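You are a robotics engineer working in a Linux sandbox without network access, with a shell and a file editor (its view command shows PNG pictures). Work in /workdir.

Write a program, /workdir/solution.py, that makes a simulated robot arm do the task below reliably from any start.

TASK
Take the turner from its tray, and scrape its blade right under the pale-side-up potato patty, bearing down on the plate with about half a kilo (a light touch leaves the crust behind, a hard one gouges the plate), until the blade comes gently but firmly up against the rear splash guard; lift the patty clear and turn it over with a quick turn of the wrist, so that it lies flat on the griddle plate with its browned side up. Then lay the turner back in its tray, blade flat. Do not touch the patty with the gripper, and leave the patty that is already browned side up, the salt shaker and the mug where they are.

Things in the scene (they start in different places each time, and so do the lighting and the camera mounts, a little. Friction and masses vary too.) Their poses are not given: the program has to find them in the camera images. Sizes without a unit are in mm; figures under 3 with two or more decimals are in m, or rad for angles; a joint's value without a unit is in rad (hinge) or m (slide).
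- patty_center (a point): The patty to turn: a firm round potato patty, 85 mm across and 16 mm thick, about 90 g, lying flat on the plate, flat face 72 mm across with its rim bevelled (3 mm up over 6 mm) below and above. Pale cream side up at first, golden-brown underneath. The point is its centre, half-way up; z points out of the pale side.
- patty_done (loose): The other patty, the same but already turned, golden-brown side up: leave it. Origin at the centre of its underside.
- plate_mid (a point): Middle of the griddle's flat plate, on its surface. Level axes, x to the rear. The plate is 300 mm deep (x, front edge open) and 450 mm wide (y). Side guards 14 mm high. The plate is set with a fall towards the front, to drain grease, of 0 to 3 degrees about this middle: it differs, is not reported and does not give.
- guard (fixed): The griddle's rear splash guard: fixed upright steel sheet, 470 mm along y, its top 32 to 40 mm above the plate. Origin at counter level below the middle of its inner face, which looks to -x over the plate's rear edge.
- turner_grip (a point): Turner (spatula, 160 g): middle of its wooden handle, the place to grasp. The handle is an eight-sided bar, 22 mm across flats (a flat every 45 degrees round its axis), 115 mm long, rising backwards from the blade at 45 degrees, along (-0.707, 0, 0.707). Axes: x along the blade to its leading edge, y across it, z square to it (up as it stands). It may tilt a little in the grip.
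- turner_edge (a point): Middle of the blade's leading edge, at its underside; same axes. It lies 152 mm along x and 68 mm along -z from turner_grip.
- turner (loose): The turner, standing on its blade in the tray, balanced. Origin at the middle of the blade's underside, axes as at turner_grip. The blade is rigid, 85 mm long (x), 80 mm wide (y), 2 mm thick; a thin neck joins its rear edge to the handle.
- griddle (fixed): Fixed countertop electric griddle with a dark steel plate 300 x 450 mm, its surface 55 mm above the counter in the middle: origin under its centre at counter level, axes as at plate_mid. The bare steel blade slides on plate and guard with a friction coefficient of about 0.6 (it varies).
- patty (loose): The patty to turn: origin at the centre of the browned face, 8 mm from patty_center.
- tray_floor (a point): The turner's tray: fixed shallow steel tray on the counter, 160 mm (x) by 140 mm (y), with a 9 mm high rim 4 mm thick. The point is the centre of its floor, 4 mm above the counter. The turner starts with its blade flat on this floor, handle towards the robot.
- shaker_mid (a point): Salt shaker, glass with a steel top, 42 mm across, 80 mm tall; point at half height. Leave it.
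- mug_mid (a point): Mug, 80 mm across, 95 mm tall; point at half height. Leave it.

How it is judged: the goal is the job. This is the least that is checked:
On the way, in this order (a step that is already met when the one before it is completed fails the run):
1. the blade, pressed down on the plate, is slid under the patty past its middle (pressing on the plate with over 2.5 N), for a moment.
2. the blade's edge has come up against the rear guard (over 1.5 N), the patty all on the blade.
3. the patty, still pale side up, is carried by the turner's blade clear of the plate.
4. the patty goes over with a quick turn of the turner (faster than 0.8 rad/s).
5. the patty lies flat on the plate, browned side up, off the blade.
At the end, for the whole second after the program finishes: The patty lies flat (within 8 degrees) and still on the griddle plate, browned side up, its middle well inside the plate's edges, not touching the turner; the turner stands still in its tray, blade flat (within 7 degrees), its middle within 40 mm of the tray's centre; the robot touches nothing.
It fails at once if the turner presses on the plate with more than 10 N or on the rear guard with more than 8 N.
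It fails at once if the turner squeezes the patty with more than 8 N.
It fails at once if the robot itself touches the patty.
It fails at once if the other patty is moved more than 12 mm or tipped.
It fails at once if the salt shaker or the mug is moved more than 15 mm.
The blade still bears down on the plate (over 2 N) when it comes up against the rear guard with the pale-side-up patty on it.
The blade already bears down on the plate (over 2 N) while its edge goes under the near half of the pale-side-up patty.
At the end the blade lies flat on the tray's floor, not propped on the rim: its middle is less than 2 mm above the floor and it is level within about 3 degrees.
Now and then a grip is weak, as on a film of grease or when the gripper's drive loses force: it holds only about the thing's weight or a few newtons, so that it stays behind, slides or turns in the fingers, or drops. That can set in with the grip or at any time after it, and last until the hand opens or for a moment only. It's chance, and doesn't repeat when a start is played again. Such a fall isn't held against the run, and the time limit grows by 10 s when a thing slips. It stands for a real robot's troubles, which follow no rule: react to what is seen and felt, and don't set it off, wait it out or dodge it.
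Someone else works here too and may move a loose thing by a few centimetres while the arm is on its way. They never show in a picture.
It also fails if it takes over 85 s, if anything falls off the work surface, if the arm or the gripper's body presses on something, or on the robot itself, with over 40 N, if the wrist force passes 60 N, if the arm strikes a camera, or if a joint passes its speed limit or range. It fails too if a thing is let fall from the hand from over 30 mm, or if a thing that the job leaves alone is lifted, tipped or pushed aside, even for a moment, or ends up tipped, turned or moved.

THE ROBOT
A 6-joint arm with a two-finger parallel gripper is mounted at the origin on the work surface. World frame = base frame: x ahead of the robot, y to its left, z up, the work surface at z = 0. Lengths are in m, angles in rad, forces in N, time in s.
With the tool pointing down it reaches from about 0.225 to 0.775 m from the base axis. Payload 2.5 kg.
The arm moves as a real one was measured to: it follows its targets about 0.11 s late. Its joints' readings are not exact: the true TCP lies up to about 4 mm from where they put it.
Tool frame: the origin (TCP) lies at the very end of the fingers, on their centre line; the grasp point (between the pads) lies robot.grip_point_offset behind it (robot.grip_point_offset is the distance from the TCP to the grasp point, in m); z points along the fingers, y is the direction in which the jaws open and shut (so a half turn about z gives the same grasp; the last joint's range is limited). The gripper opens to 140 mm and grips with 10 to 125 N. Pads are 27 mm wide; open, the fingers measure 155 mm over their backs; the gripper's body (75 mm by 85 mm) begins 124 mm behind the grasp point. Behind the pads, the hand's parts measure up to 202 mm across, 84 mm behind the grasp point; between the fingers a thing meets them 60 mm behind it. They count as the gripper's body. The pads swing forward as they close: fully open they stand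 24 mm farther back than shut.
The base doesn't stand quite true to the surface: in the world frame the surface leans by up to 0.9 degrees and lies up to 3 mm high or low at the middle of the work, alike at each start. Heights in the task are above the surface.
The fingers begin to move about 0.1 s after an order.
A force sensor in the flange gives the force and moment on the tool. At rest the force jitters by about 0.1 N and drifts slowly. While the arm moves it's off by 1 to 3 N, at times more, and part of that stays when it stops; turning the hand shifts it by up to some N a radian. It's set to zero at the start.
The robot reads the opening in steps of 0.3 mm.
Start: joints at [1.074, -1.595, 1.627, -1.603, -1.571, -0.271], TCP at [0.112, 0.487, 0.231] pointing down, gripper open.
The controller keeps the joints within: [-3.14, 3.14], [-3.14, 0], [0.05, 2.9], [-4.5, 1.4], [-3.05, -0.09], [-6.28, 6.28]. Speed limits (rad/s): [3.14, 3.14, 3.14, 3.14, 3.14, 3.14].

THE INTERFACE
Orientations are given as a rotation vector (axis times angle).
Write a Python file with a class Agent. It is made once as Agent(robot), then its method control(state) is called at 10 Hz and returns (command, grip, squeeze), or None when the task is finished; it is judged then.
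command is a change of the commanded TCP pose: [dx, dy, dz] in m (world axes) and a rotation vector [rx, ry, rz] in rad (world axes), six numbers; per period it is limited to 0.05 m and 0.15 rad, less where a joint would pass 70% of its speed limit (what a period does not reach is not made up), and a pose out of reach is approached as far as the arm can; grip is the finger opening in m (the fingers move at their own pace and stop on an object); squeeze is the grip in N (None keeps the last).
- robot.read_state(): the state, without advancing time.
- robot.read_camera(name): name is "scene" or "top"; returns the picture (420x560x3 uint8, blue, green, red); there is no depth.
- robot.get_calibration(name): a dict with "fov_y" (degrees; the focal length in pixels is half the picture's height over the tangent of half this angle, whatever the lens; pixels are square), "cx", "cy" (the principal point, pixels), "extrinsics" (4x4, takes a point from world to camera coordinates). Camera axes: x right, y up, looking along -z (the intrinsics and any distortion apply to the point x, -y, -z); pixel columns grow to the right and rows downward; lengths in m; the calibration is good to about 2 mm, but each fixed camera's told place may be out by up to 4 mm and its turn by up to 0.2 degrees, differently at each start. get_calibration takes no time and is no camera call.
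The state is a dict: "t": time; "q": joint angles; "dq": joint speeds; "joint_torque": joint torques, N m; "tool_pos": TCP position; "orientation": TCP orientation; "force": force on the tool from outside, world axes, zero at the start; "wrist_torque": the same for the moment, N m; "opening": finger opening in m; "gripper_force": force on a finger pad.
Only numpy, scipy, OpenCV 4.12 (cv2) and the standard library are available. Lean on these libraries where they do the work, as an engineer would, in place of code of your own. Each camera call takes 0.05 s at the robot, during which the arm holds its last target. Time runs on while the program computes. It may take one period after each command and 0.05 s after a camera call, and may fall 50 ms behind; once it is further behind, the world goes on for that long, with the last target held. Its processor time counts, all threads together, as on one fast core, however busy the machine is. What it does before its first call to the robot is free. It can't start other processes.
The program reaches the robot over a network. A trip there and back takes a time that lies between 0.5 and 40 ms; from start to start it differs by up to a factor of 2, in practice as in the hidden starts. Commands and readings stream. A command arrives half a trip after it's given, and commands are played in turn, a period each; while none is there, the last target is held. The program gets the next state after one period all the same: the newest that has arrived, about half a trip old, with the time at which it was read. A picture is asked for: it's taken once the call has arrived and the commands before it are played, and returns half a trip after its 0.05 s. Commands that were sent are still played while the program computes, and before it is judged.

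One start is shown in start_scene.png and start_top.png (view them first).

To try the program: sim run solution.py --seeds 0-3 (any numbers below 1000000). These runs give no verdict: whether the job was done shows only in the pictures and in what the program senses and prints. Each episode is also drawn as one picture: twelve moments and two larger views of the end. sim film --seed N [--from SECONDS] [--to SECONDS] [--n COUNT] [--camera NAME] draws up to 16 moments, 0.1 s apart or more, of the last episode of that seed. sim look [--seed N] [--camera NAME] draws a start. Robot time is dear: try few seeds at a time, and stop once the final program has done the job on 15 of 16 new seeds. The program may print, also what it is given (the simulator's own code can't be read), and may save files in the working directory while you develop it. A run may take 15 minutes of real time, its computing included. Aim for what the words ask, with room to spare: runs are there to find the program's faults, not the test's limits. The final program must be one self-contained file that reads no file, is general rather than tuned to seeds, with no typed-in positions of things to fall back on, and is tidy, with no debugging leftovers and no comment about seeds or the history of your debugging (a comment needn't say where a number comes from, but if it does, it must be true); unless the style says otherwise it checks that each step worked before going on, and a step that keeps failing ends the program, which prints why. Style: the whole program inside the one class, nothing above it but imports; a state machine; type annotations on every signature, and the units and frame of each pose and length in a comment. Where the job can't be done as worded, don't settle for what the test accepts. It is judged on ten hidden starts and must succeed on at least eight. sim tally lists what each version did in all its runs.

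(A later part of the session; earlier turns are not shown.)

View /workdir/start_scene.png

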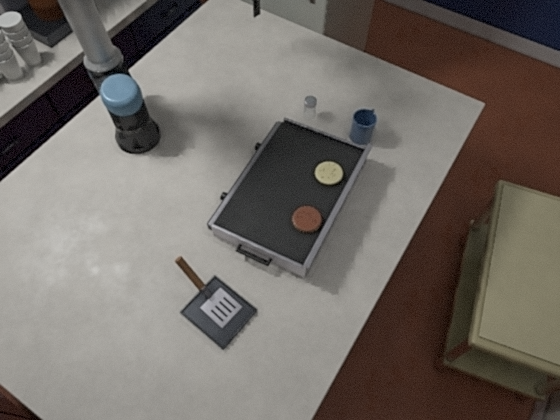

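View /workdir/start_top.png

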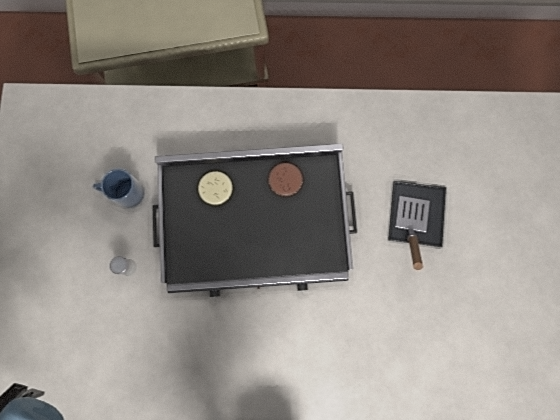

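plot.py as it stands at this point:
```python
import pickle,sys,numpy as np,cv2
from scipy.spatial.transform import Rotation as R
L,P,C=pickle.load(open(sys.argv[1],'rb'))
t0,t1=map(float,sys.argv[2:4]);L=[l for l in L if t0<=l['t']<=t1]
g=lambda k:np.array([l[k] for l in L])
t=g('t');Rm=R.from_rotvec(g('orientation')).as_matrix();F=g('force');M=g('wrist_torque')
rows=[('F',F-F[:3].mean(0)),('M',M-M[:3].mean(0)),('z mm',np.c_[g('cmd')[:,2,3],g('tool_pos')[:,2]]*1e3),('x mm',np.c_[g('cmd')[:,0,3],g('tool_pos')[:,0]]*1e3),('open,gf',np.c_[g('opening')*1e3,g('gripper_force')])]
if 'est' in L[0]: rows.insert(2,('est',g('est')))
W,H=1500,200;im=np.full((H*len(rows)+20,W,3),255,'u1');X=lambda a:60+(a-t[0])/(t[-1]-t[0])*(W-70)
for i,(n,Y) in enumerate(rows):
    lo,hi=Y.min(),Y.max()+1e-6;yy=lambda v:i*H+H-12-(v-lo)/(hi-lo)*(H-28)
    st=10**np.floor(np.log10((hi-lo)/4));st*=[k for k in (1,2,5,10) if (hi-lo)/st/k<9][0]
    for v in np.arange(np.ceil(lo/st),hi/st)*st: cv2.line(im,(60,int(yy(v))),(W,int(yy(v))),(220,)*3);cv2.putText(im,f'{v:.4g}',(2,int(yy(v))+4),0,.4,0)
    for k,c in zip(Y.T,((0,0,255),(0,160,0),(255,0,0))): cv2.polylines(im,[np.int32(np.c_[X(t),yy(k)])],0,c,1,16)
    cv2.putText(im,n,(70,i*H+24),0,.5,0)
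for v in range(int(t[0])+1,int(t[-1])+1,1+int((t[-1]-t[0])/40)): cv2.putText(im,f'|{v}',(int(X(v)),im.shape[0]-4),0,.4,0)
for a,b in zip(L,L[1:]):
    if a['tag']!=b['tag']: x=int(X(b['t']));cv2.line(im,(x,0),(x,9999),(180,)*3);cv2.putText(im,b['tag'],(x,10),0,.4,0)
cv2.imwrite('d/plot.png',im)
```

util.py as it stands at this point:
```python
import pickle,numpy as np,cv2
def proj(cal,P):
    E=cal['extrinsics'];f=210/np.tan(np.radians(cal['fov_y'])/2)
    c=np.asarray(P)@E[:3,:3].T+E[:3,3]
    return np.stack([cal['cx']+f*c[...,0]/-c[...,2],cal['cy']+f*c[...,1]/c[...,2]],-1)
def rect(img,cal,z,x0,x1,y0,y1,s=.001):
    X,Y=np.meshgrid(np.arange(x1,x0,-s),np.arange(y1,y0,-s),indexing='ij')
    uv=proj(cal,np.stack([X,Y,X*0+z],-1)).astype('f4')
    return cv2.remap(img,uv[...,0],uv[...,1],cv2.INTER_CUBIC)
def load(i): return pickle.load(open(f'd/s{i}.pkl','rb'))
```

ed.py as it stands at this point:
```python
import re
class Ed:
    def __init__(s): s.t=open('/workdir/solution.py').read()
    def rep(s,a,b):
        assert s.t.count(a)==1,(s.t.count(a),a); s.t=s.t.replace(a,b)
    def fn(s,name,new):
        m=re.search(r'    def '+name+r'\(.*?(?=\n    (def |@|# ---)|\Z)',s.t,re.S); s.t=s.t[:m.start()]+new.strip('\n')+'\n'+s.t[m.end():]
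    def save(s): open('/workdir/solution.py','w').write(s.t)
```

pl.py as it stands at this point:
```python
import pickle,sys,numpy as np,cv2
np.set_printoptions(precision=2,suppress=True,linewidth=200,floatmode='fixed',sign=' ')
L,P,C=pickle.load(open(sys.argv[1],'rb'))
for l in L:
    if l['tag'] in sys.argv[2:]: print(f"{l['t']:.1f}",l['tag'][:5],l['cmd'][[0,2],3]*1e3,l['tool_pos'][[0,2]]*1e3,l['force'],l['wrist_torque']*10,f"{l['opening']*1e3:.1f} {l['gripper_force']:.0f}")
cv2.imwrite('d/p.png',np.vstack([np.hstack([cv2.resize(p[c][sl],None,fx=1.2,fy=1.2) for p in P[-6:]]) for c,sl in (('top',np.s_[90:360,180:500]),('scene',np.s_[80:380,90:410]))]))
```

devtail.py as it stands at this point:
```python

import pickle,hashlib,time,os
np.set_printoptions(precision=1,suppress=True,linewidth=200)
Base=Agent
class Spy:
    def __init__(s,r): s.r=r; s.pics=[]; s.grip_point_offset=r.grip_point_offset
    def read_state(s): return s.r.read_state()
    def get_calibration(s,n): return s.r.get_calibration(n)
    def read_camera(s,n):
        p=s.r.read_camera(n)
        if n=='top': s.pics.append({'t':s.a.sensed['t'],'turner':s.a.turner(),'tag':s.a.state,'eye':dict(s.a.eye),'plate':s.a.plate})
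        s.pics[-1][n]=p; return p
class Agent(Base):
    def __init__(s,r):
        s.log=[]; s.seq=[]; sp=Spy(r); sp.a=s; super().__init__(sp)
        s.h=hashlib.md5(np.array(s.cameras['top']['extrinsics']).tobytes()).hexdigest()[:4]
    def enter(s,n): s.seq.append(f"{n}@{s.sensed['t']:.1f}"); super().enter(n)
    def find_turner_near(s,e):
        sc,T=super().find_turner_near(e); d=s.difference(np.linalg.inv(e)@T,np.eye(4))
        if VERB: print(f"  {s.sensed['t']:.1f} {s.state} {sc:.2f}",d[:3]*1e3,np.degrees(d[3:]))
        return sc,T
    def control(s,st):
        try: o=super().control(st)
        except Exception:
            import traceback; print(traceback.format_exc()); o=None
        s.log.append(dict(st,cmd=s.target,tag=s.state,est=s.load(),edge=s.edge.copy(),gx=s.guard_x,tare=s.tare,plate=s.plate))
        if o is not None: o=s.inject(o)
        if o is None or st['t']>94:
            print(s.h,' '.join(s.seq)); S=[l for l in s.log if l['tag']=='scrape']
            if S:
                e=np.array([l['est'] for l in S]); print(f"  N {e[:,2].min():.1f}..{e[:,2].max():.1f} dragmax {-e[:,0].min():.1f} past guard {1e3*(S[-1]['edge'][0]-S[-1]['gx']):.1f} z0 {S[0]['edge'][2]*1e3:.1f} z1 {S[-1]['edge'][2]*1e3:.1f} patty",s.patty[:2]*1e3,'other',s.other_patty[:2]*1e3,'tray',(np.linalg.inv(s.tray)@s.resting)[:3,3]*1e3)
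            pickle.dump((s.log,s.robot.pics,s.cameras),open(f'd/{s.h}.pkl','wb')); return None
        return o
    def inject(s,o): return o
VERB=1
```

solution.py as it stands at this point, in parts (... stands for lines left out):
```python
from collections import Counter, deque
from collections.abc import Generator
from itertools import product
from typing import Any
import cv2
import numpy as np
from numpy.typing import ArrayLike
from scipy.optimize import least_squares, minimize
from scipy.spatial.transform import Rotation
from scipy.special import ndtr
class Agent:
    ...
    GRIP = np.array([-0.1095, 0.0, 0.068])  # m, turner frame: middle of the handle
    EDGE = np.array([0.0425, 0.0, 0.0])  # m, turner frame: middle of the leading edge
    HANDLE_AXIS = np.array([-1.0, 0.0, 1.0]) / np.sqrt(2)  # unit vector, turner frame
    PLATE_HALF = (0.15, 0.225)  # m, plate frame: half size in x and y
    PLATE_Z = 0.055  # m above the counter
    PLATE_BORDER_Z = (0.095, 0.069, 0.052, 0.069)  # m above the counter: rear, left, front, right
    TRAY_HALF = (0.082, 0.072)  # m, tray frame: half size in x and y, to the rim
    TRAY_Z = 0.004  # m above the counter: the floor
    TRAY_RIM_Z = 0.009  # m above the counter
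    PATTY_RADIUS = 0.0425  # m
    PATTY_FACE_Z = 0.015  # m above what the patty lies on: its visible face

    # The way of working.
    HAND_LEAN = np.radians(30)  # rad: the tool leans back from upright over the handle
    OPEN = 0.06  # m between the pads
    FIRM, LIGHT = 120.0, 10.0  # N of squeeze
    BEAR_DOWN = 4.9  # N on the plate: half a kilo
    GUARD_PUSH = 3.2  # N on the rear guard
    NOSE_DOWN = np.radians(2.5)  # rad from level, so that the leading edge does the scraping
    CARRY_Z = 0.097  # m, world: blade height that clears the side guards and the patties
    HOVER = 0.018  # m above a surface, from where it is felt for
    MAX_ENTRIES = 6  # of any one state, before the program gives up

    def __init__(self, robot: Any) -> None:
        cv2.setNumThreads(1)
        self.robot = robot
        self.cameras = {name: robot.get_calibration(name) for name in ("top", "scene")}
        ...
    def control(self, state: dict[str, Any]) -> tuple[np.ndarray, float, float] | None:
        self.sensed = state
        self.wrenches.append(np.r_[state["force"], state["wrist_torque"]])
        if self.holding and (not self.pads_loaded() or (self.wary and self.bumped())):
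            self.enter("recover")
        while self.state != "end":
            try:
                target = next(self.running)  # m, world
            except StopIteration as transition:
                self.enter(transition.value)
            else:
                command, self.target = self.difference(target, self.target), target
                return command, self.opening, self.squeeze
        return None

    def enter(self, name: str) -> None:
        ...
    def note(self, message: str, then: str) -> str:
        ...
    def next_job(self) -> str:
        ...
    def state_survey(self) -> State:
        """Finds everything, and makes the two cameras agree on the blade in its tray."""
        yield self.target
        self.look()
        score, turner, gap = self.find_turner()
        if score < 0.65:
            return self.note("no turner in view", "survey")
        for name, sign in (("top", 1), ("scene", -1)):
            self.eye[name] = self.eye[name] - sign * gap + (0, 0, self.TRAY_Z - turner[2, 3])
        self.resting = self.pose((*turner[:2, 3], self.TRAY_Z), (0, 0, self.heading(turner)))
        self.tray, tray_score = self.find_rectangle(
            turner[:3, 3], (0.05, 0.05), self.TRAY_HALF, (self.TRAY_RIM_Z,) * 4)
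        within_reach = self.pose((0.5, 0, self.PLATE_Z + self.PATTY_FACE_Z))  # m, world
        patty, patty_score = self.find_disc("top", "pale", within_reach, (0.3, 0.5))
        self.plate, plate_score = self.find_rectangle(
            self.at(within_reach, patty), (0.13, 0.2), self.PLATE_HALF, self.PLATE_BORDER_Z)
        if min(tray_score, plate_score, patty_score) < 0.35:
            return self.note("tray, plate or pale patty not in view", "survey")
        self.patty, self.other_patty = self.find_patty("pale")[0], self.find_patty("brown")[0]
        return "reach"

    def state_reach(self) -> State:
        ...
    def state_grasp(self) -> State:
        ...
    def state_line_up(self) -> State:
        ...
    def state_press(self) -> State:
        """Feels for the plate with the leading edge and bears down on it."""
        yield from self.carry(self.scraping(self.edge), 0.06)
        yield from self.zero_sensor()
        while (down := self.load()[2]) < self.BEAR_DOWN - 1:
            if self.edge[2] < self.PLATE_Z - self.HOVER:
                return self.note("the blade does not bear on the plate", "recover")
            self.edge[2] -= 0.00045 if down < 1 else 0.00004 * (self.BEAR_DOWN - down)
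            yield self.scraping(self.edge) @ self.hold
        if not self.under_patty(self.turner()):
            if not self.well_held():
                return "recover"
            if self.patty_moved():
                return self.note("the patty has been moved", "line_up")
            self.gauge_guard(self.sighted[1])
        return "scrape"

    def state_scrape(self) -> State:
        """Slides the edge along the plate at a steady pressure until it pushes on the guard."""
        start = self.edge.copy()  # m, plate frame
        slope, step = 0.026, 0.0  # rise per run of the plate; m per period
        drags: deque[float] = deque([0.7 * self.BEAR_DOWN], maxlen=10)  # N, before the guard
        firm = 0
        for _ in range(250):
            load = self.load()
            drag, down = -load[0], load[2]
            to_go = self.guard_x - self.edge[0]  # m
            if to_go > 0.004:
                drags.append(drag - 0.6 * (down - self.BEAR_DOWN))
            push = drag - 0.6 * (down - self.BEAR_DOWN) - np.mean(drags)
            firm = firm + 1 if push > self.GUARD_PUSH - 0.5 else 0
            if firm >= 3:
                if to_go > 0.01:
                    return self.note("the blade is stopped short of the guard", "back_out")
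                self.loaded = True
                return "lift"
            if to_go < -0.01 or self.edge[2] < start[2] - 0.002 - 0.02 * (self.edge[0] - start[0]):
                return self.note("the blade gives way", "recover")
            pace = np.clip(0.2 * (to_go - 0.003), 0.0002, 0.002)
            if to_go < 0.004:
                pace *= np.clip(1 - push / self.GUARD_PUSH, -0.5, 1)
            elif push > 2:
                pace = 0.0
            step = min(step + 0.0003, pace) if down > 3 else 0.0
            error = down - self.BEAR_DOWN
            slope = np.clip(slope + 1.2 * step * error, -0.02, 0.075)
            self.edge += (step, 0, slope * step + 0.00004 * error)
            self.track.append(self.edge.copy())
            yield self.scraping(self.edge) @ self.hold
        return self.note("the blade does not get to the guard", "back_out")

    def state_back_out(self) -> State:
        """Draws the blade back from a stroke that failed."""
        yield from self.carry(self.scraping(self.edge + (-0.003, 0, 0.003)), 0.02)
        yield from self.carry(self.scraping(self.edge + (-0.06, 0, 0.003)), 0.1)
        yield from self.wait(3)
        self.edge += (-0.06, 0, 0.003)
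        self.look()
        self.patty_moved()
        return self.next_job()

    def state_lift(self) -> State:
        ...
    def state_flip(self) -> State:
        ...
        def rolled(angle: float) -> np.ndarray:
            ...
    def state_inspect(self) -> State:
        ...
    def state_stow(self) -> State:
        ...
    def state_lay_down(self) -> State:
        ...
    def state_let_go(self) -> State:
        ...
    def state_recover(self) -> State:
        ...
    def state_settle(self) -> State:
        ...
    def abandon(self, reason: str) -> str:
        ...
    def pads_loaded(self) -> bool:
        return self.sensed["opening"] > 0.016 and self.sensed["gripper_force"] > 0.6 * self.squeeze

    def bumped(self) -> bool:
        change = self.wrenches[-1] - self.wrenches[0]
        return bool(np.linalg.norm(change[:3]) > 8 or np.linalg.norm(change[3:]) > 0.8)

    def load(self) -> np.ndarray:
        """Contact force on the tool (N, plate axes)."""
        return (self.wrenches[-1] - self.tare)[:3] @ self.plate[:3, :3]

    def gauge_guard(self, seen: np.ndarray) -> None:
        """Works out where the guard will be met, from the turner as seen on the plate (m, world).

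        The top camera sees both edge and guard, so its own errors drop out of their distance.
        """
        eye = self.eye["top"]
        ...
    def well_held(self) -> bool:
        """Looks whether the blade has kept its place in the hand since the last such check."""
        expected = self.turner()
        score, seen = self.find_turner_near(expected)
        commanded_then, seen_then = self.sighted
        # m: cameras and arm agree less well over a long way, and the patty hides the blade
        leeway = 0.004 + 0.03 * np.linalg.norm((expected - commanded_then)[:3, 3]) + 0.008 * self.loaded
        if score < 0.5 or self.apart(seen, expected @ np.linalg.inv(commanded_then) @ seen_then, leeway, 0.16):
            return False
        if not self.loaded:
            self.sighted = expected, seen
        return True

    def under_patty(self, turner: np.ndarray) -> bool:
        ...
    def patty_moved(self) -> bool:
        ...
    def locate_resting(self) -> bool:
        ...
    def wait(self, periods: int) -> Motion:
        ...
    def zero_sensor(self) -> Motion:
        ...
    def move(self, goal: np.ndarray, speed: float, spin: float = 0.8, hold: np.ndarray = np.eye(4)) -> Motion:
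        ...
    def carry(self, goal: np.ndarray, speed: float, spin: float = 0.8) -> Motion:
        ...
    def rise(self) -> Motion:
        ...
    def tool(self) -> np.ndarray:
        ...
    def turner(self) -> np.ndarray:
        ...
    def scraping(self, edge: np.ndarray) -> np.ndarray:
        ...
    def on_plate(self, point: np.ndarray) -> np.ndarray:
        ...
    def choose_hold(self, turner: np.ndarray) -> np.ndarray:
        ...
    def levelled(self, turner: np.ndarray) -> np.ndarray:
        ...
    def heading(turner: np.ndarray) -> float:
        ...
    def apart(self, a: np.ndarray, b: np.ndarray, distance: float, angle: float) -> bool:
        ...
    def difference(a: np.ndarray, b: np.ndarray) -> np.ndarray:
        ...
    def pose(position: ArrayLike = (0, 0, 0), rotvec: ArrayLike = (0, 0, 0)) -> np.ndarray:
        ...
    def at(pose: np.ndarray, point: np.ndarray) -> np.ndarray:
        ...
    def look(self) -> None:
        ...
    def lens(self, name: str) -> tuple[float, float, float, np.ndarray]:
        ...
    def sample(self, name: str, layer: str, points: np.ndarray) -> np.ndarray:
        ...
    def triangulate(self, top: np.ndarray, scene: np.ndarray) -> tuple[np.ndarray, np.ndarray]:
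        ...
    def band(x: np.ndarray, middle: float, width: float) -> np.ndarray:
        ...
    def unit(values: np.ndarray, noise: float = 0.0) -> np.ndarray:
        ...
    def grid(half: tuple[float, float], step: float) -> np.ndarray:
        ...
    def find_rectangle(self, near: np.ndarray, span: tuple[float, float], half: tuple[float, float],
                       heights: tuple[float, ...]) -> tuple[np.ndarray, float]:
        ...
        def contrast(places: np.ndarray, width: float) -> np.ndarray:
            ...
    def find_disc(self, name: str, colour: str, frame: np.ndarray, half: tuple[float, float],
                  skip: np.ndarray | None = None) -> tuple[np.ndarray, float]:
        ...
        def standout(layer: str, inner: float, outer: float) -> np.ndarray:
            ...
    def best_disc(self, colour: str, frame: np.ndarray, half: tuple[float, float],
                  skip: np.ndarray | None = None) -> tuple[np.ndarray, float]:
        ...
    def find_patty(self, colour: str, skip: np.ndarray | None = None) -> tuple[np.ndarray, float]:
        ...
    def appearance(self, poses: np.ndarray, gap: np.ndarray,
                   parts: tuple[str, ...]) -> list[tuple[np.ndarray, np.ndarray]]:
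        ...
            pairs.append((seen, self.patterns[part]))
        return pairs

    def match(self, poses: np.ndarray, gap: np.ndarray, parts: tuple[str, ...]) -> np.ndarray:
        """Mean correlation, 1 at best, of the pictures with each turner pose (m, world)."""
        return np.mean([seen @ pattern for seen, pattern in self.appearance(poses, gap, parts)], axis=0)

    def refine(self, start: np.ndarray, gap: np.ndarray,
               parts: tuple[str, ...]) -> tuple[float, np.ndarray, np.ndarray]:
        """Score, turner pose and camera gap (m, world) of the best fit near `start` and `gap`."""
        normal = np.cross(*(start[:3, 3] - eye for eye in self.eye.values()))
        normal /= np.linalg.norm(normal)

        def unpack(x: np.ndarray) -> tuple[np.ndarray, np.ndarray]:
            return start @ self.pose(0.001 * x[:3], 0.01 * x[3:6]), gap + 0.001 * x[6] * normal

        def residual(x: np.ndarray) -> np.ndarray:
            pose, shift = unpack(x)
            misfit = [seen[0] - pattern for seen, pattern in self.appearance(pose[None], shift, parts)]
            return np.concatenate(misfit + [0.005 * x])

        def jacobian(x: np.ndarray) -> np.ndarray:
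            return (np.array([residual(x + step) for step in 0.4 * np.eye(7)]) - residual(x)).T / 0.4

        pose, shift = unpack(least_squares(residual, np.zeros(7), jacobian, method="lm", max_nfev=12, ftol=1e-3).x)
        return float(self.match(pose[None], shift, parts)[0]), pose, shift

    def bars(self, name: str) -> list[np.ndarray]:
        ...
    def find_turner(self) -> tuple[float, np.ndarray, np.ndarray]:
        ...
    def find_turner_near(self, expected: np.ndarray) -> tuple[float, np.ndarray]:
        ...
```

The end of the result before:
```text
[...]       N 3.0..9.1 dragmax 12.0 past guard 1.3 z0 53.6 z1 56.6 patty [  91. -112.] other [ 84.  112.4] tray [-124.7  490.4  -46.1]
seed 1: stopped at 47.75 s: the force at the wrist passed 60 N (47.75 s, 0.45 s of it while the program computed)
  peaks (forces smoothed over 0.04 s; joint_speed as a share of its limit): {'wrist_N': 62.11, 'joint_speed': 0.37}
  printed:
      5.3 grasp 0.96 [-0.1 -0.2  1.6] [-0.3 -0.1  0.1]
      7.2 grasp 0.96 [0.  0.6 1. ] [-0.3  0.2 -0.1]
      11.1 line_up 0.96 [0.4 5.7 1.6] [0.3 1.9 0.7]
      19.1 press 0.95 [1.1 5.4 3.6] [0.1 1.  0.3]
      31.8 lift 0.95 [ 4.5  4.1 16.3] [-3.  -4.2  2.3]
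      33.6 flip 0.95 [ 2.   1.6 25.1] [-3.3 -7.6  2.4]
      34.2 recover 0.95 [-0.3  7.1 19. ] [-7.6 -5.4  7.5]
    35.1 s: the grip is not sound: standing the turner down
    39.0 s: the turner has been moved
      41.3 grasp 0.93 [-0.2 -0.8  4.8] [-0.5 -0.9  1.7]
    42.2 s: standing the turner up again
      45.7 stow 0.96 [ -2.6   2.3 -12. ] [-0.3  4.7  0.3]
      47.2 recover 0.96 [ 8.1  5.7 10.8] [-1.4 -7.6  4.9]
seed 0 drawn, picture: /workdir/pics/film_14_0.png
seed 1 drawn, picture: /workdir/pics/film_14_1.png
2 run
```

```bash
cd /workdir; python3 plot.py d/1835.pkl 13 33.5; cp d/plot.png d/plot2.png; python3 plot.py d/781b.pkl 12 30.5; cat > pv.py <<'E'
import pickle,sys,numpy as np,cv2
from util import proj
L,P,C=pickle.load(open(f'd/{sys.argv[1]}.pkl','rb'));P=[p for p in P if p['t']>=float(sys.argv[2])][:5]
def crop(p,c):
    u=proj(C[c],p['turner'][:3,3]-(.03,0,0)) if len(sys.argv)<4 else proj(C[c],eval(sys.argv[3]));im=cv2.resize(cv2.getRectSubPix(p[c],(130,130),tuple(map(float,u.round()))),None,fx=3,fy=3,interpolation=cv2.INTER_CUBIC);cv2.putText(im,f"{p['t']:.1f} {p['tag']}",(3,14),0,.5,(0,255,255));return im
cv2.imwrite('d/p.png',np.vstack([np.hstack([crop(p,c) for p in P]) for c in ('top','scene')]))
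E
python3 pv.py 781b 16
```

View /workdir/d/plot.png

View /workdir/d/plot2.png

View /workdir/d/p.png

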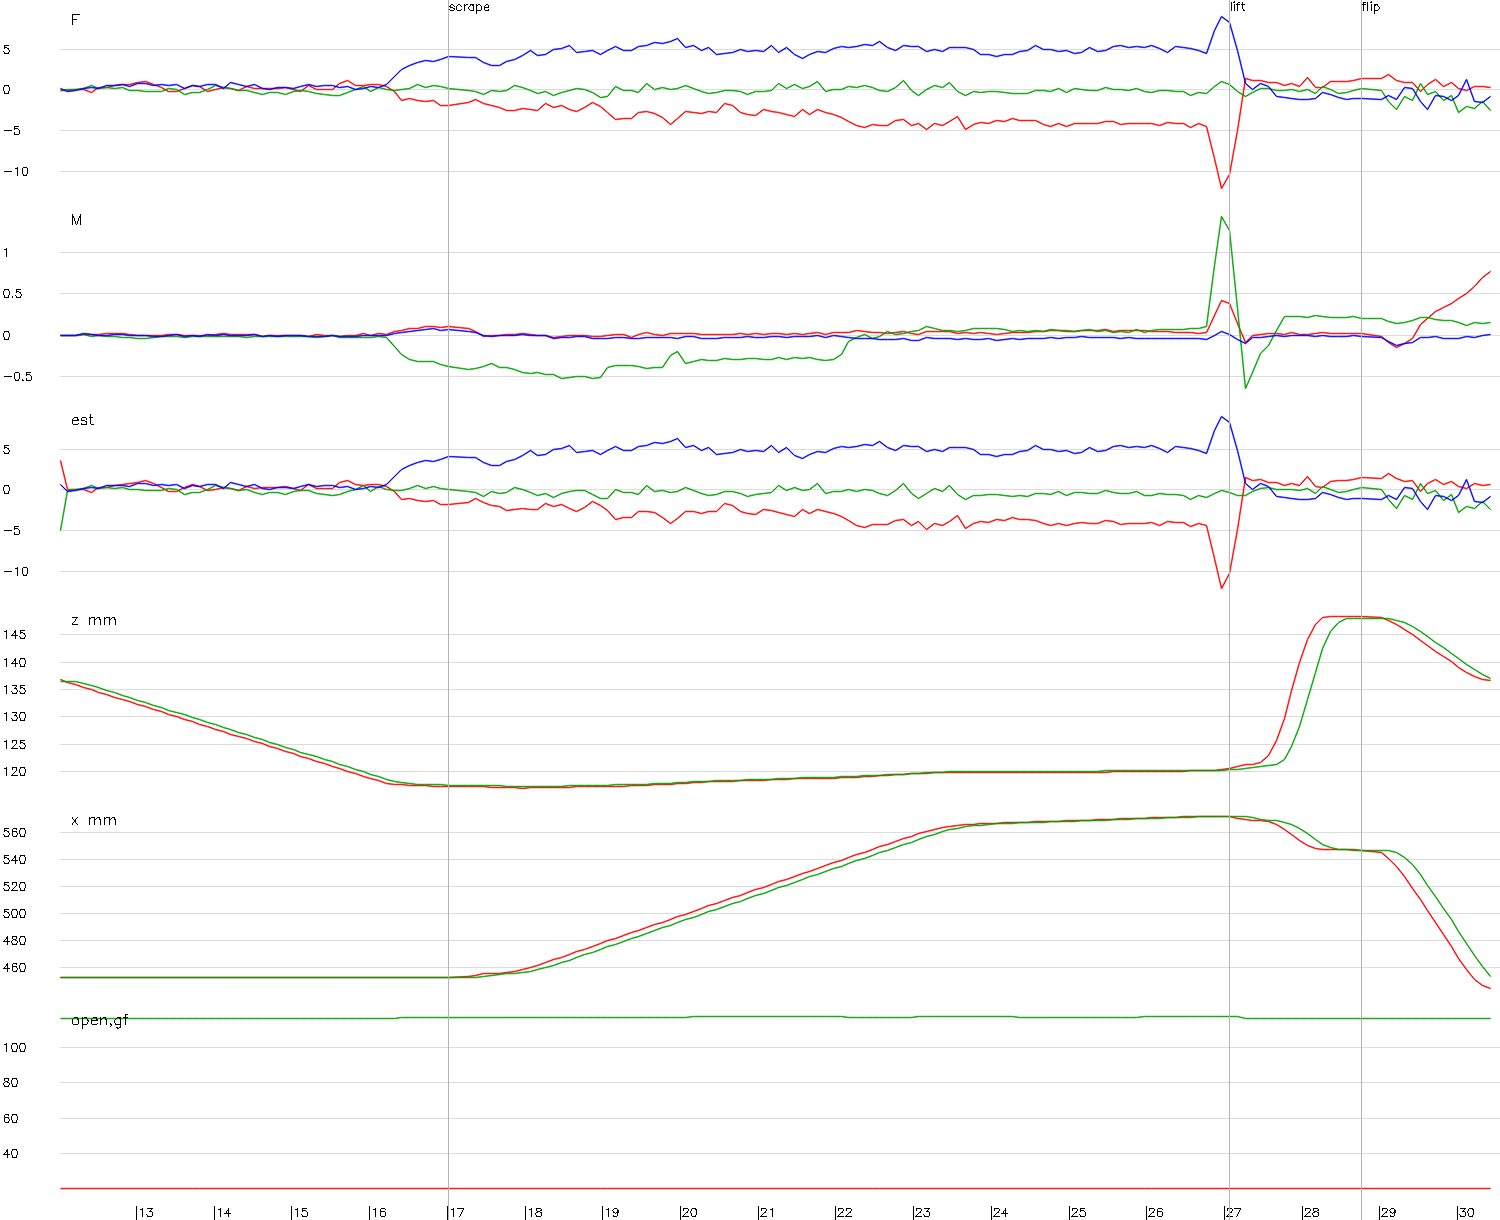

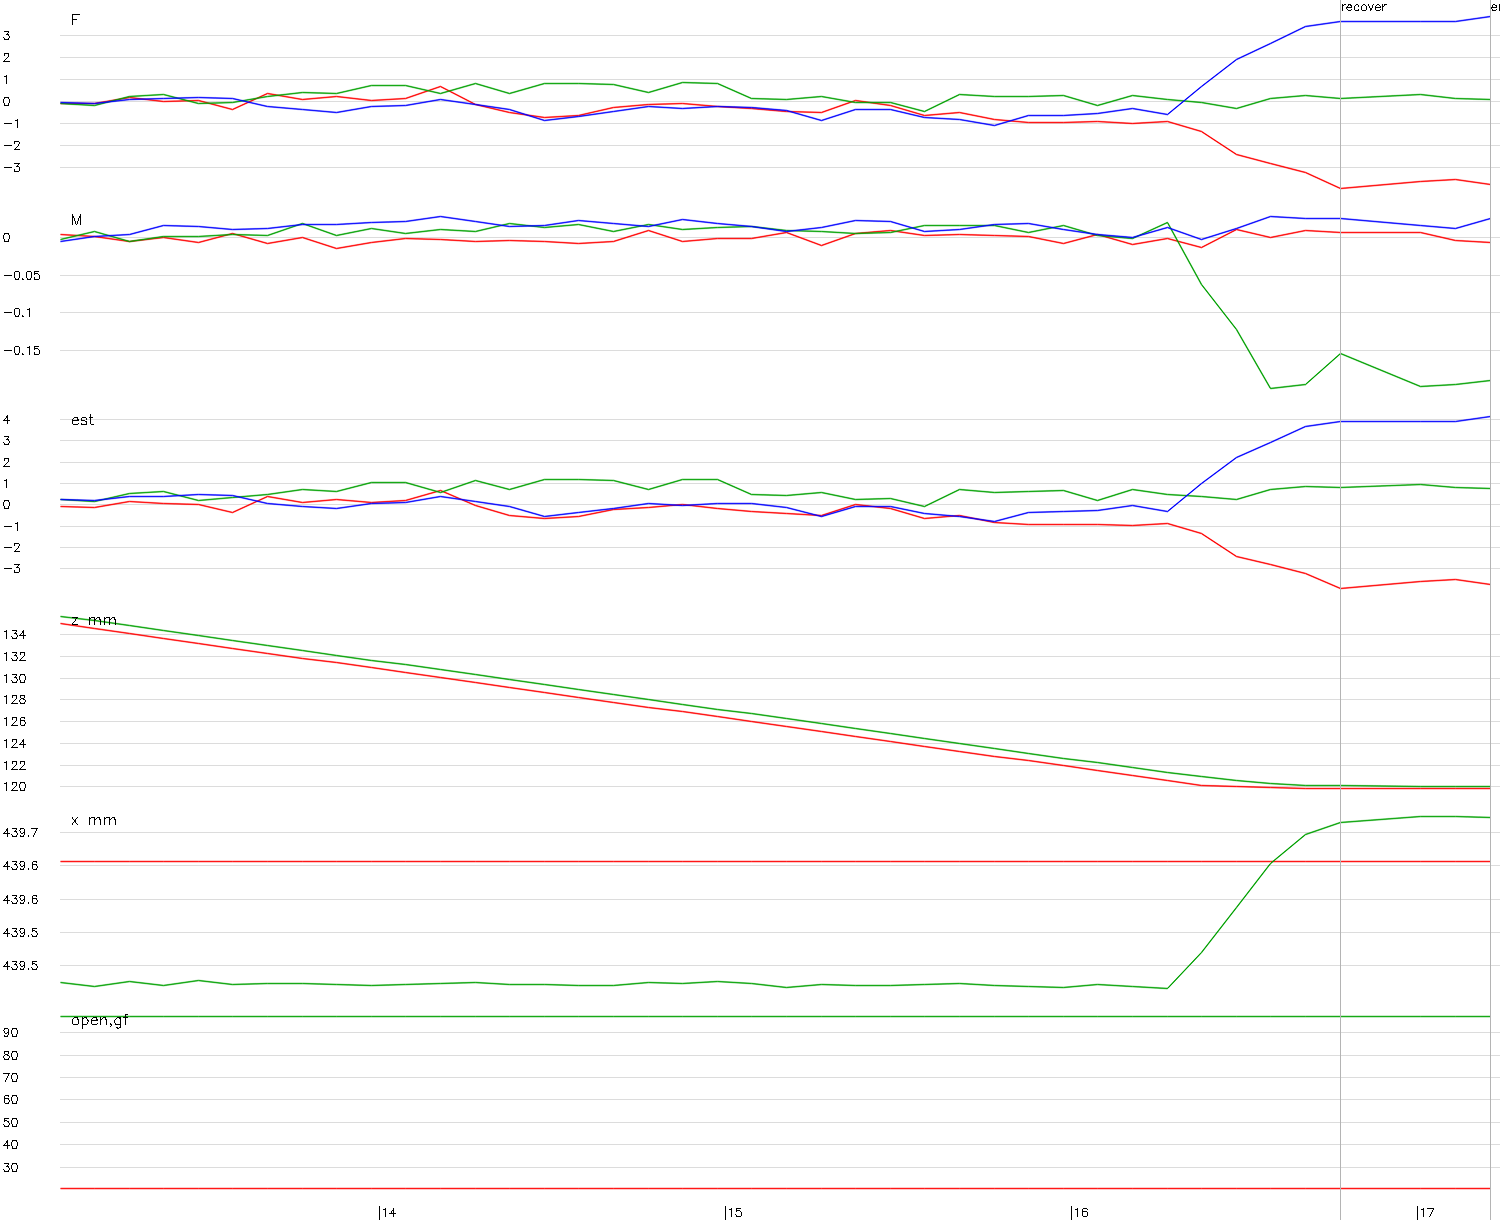

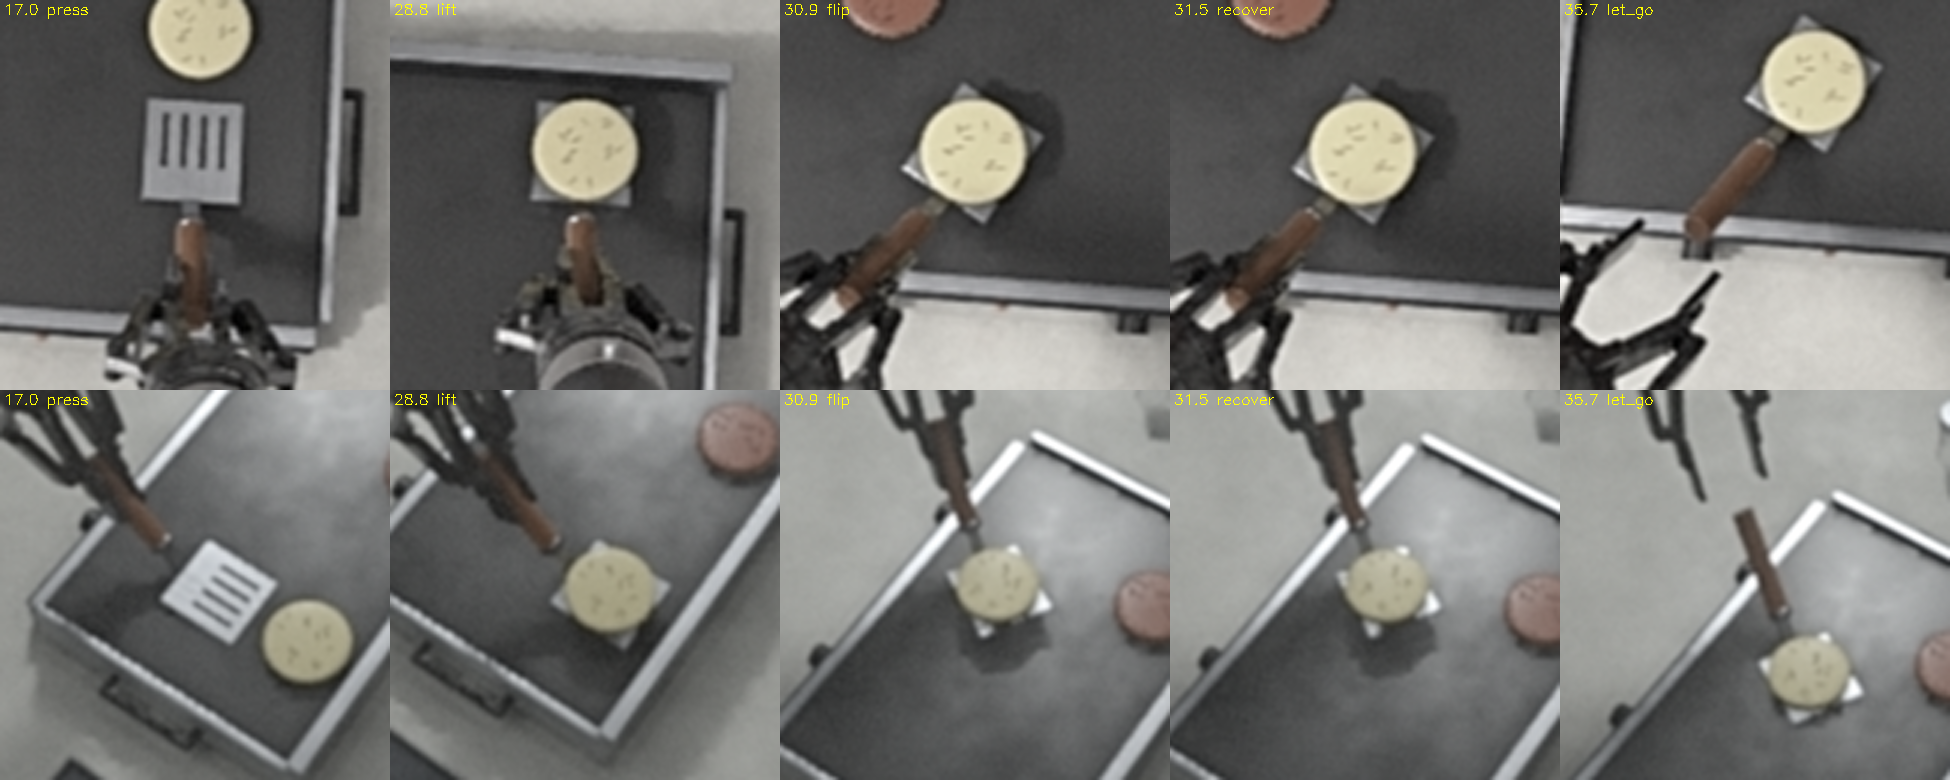

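```bash
cd /workdir; python3 - <<'E'
from ed import *
e=Ed()
e.rep("GUARD_PUSH = 3.2  # N on the rear guard","GUARD_PUSH = 2.8  # N on the rear guard\n    GUARD_STIFFNESS = 14000.0  # N/m of the arm, with the edge against the guard")
e.rep("HOVER = 0.018","HOVER = 0.015")
e.rep('''            self.eye[name] = self.eye[name] - sign * gap + (0, 0, self.TRAY_Z - turner[2, 3])
''','''            error = sign * gap + (0, 0, turner[2, 3] - self.TRAY_Z)  # m, world
            sight = turner[:3, 3] - self.eye[name]  # m, world
            self.eye[name] = self.eye[name] - error + sight * error[2] / sight[2]
''')
e.fn('load','''
    def load(self) -> np.ndarray:
        """Contact force (N) and its moment about the flange (N m), in plate axes."""
        return ((self.wrenches[-1] - self.tare).reshape(2, 3) @ self.plate[:3, :3]).ravel()
''')
e.rep("if self.holding and (not self.pads_loaded() or (self.wary and self.bumped())):","if (self.holding and not self.pads_loaded()) or (self.wary and self.bumped()):")
a=e.t.index("        while (down := self.load()[2]) < self.BEAR_DOWN - 1");b=e.t.index("        if not self.under_patty(self.turner()):\n")
e.t=e.t[:a]+'''        free = [self.tare] * 5  # readings on the way down, which improve the tare
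        lowest = self.PLATE_Z - self.HOVER  # m, plate frame
        while (load := self.load())[2] < self.BEAR_DOWN - 0.8:
            if self.edge[2] < lowest:
                return self.note("the blade does not bear on the plate", "recover")
            if load[2] < 1.5 and load[4] > -0.06:
                free.append(self.wrenches[0])
                self.tare = np.mean(free, axis=0)
                self.edge[2] -= 0.00045
            else:
                self.edge[2] -= 0.00004 * (self.BEAR_DOWN - load[2])
            if load[4] < -0.12:
                lowest = max(lowest, self.edge[2] - 0.003)
            yield self.scraping(self.edge) @ self.hold
'''+e.t[b:]
e.fn('state_scrape','''
    def state_scrape(self) -> State:
        """Slides the edge along the plate at a steady pressure until it pushes on the guard."""
        start = self.edge.copy()  # m, plate frame
        slope = 0.026  # rise per run of the plate, learnt on the way
        steps = [0.0, 0.0]  # m along the plate, one a period
        drags = [(-np.inf, 0.0)]  # edge x (m, plate frame) and drag (N)
        firm = 0
        for _ in range(300):
            load = self.load()
            x, to_go = self.edge[0], self.guard_x - self.edge[0]  # m, plate frame
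            # N: the patty's weight comes on to the blade and bears on the plate too, unseen by the wrist
            down = load[2] + np.interp(x - self.patty[0], (-0.04, 0.02), (0, 0.5))
            # N, but for a constant: the moment shows the drag with far less noise than the force does
            drag = load[4] / 0.3 + 0.23 * down
            push = drag - np.median([then for there, then in drags if there < x - 0.0005][-7:])
            drags.append((x, drag))
            near = to_go < 0.008 and x > start[0] + 0.001
            firm = firm + 1 if near and push > self.GUARD_PUSH - 0.5 else 0
            if firm >= 4:
                self.loaded = True
                return "lift"
            if not near and -load[0] > down + 3:
                return self.note("the blade is stopped short of the guard", "back_out")
            if to_go < -0.01 or self.edge[2] < start[2] - 0.002 - 0.02 * (x - start[0]):
                return self.note("the blade gives way", "recover")
            step = min(np.interp(to_go, (0.003, 0.006, 0.014), (0.00008, 0.0003, 0.002)), max(steps[-1], 0) + 0.0003)
            if near and push > 0.5:  # allow for the last steps, which the arm has yet to make
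                step = np.clip((self.GUARD_PUSH - push) / self.GUARD_STIFFNESS - steps[-1] - 0.6 * steps[-2],
                               -0.0005, 0.00004) * 0.7
            if down < 3:
                step = min(step, 0.0)
            steps.append(step)
            excess = down - self.BEAR_DOWN
            slope = np.clip(slope + 1.2 * step * excess, -0.02, 0.075)
            self.edge += (step, 0, slope * step + 0.00004 * excess)
            self.track.append(self.edge.copy())
            yield self.scraping(self.edge) @ self.hold
        return self.note("the blade does not get to the guard", "back_out")
''')
e.rep("steps[-1] - 0.6 * steps[-2],\n                               -0.0005, 0.00004) * 0.7","steps[-1] - steps[-2] - 0.3 * steps[-3],\n                               -0.0005, 0.00005) * 0.8")
e.rep("steps = [0.0, 0.0] ","steps = [0.0] * 3 ")
e.rep('''    def refine(self, start: np.ndarray, gap: np.ndarray,
               parts: tuple[str, ...]) -> tuple[float, np.ndarray, np.ndarray]:
        """Score, turner pose and camera gap (m, world) of the best fit near `start` and `gap`."""
''','''    def refine(self, start: np.ndarray, gap: np.ndarray,
               parts: tuple[str, ...]) -> tuple[float, np.ndarray, np.ndarray]:
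        """Score, turner pose and camera gap (m, world) of the best fit near `start` and `gap`."""
        # The unknowns are a shift (mm) and turn (0.01 rad) in the handle's frame, and the gap (mm).
        # Those that the parts in view cannot tell are pinned.
        handle = self.pose(self.GRIP, (0, np.pi / 4, 0))  # m, turner frame: x down the handle
        prior = np.full(7, 0.005)
        prior[{("handle",): [3], ("stub",): [2, 3, 5]}.get(parts, [])] = 1
''')
e.rep("            return start @ self.pose(0.001 * x[:3], 0.01 * x[3:6]), gap + 0.001 * x[6] * normal","            change = handle @ self.pose(0.001 * x[:3], 0.01 * x[3:6]) @ np.linalg.inv(handle)\n            return start @ change, gap + 0.001 * x[6] * normal")
e.rep('''        score, seen = self.find_turner_near(expected)
        commanded_then, seen_then = self.sighted
''','''        commanded_then, seen_then = self.sighted
        score, seen = self.find_turner_near(self.pose((seen_then - commanded_then)[:3, 3]) @ expected)
''')
e.rep("self.apart(seen, expected @ np.linalg.inv(commanded_then) @ seen_then, leeway, 0.16)","self.apart(seen, self.pose((seen_then - commanded_then)[:3, 3]) @ expected, leeway, 0.16)")
e.save()
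E
sed -i 's/est=s.load(),/est=s.load()[:3],ld=s.load(),/' devtail.py
cat solution.py devtail.py > dev.py; sim run dev.py --seeds 0; cat > gd.py <<'E'
import pickle,sys,numpy as np
np.set_printoptions(precision=2,suppress=True,linewidth=200,floatmode='fixed',sign=' ')
L=pickle.load(open(f'd/{sys.argv[1]}.pkl','rb'))[0]
i=max(k for k,l in enumerate(L) if l['tag']=='scrape')
for l in L[i-12:i+7]: print(f"{l['t']:.1f}",l['edge'][[0,2]]*1e3,l['ld'])
E
python3 gd.py 781b
```

```text
seed 0: ran (64.11 s, 0.66 s of it while the program computed)
  peaks (forces smoothed over 0.04 s; joint_speed as a share of its limit): {'wrist_N': 39.82, 'joint_speed': 0.33}
  printed:
      5.4 grasp 0.95 [-0.3  0.5  1.9] [ 0.6  1.2 -0.3]
    6.4 s: no firm grip on the handle
      10.3 grasp 0.96 [-0.4  1.2  0.8] [0.9 0.8 0.1]
      12.2 grasp 0.96 [-0.4  0.9  1.2] [-0.   0.4 -0.4]
      15.2 line_up 0.94 [0.3 1.4 1.2] [ 0.1  1.7 -0.4]
      21.5 press 0.94 [0.4 0.1 0.3] [ 0.3  0.6 -0.6]
      39.6 lift 0.94 [-0.1 -3.   2.8] [-0.   0.9 -2. ]
      41.9 flip 0.89 [ 4.6 -8.6 32.2] [ -1.9 -12.1  -3.3]
      42.4 recover 0.90 [ 3.1 -3.6 33.1] [  0.4 -10.4  -3. ]
    43.7 s: the grip is not sound: standing the turner down
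      48.5 grasp 0.90 [ 7.7 -5.3 40.4] [  1.3 -16.4  -2.1]
    48.5 s: the turner has been moved
      52.5 grasp 0.91 [ 7.4  0.3 44.1] [ -0.1 -16.9  -0.4]
    52.5 s: the turner has been moved
      56.6 grasp 0.90 [ 6.4 -5.3 38. ] [ -1.3 -12.   -2.1]
    56.6 s: the turner has been moved
      60.6 grasp 0.90 [ 6.3 -0.9 40.6] [ -2.5 -14.2   0.6]
    60.6 s: the turner has been moved
    62.6 s: giving up: the step 'reach' keeps failing
    781b survey@0.0 reach@0.1 grasp@3.9 let_go@6.4 reach@8.2 grasp@8.8 line_up@12.2 press@15.2 scrape@21.5 lift@37.9 flip@39.6 recover@41.9 settle@43.7 let_go@44.6 reach@46.4 grasp@46.9 let_go@48.5 reach@50.4 grasp@51.0 let_go@52.5 reach@54.5 grasp@55.0 let_go@56.6 reach@58.5 grasp@59.1 let_go@60.6 reach@62.6
      N 3.3..5.9 dragmax 6.7 past guard 1.3 z0 53.5 z1 57.3 patty [  92. -114.] other [ 85. 113.] tray [-84.6 422.7  39.9]
seed 0 drawn, picture: /workdir/pics/film_15_0.png
1 run
36.6 [ 150.74   57.15] [-6.51 -0.32  5.05  0.07  0.85 -0.05]
36.7 [ 150.77   57.16] [-6.24 -0.50  4.75  0.07  0.81 -0.06]
36.8 [ 150.77   57.17] [-5.91 -0.57  4.63  0.06  0.83 -0.06]
36.9 [ 150.76   57.20] [-6.24 -0.33  5.02  0.06  0.88 -0.05]
37.0 [ 150.78   57.21] [-6.25 -0.35  4.86  0.07  0.87 -0.05]
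37.1 [ 150.81   57.21] [-5.81 -0.31  4.29  0.06  0.82 -0.08]
37.2 [ 150.80   57.22] [-5.95 -0.55  4.69  0.06  0.86 -0.07]
37.3 [ 150.80   57.24] [-6.31 -0.59  4.85  0.08  0.91 -0.05]
37.4 [ 150.83   57.26] [-6.29 -0.33  4.79  0.06  0.86 -0.07]
37.5 [ 150.84   57.26] [-5.86 -0.62  4.52  0.05  0.83 -0.07]
37.6 [ 150.82   57.27] [-6.05 -0.57  4.62  0.06  0.91 -0.07]
37.7 [ 150.83   57.28] [-6.37 -0.57  4.69  0.06  0.94 -0.08]
37.8 [ 150.86   57.29] [-6.00 -0.74  4.60  0.06  0.88 -0.08]
37.9 [ 150.86   57.29] [-6.30 -0.58  4.61  0.06  0.89 -0.07]
38.0 [ 150.86   57.29] [-4.94 -0.71  3.73  0.04  0.66 -0.10]
38.1 [ 150.86   57.29] [ 0.29 -0.96  0.32 -0.07 -0.26 -0.10]
38.2 [ 150.86   57.29] [ 0.80 -1.17  0.18 -0.01 -0.08 -0.03]
38.3 [ 150.86   57.29] [ 0.88 -0.00 -0.49  0.01  0.14 -0.02]
38.4 [ 150.86   57.29] [ 0.82 -0.50 -0.49 -0.00  0.21 -0.01]
```

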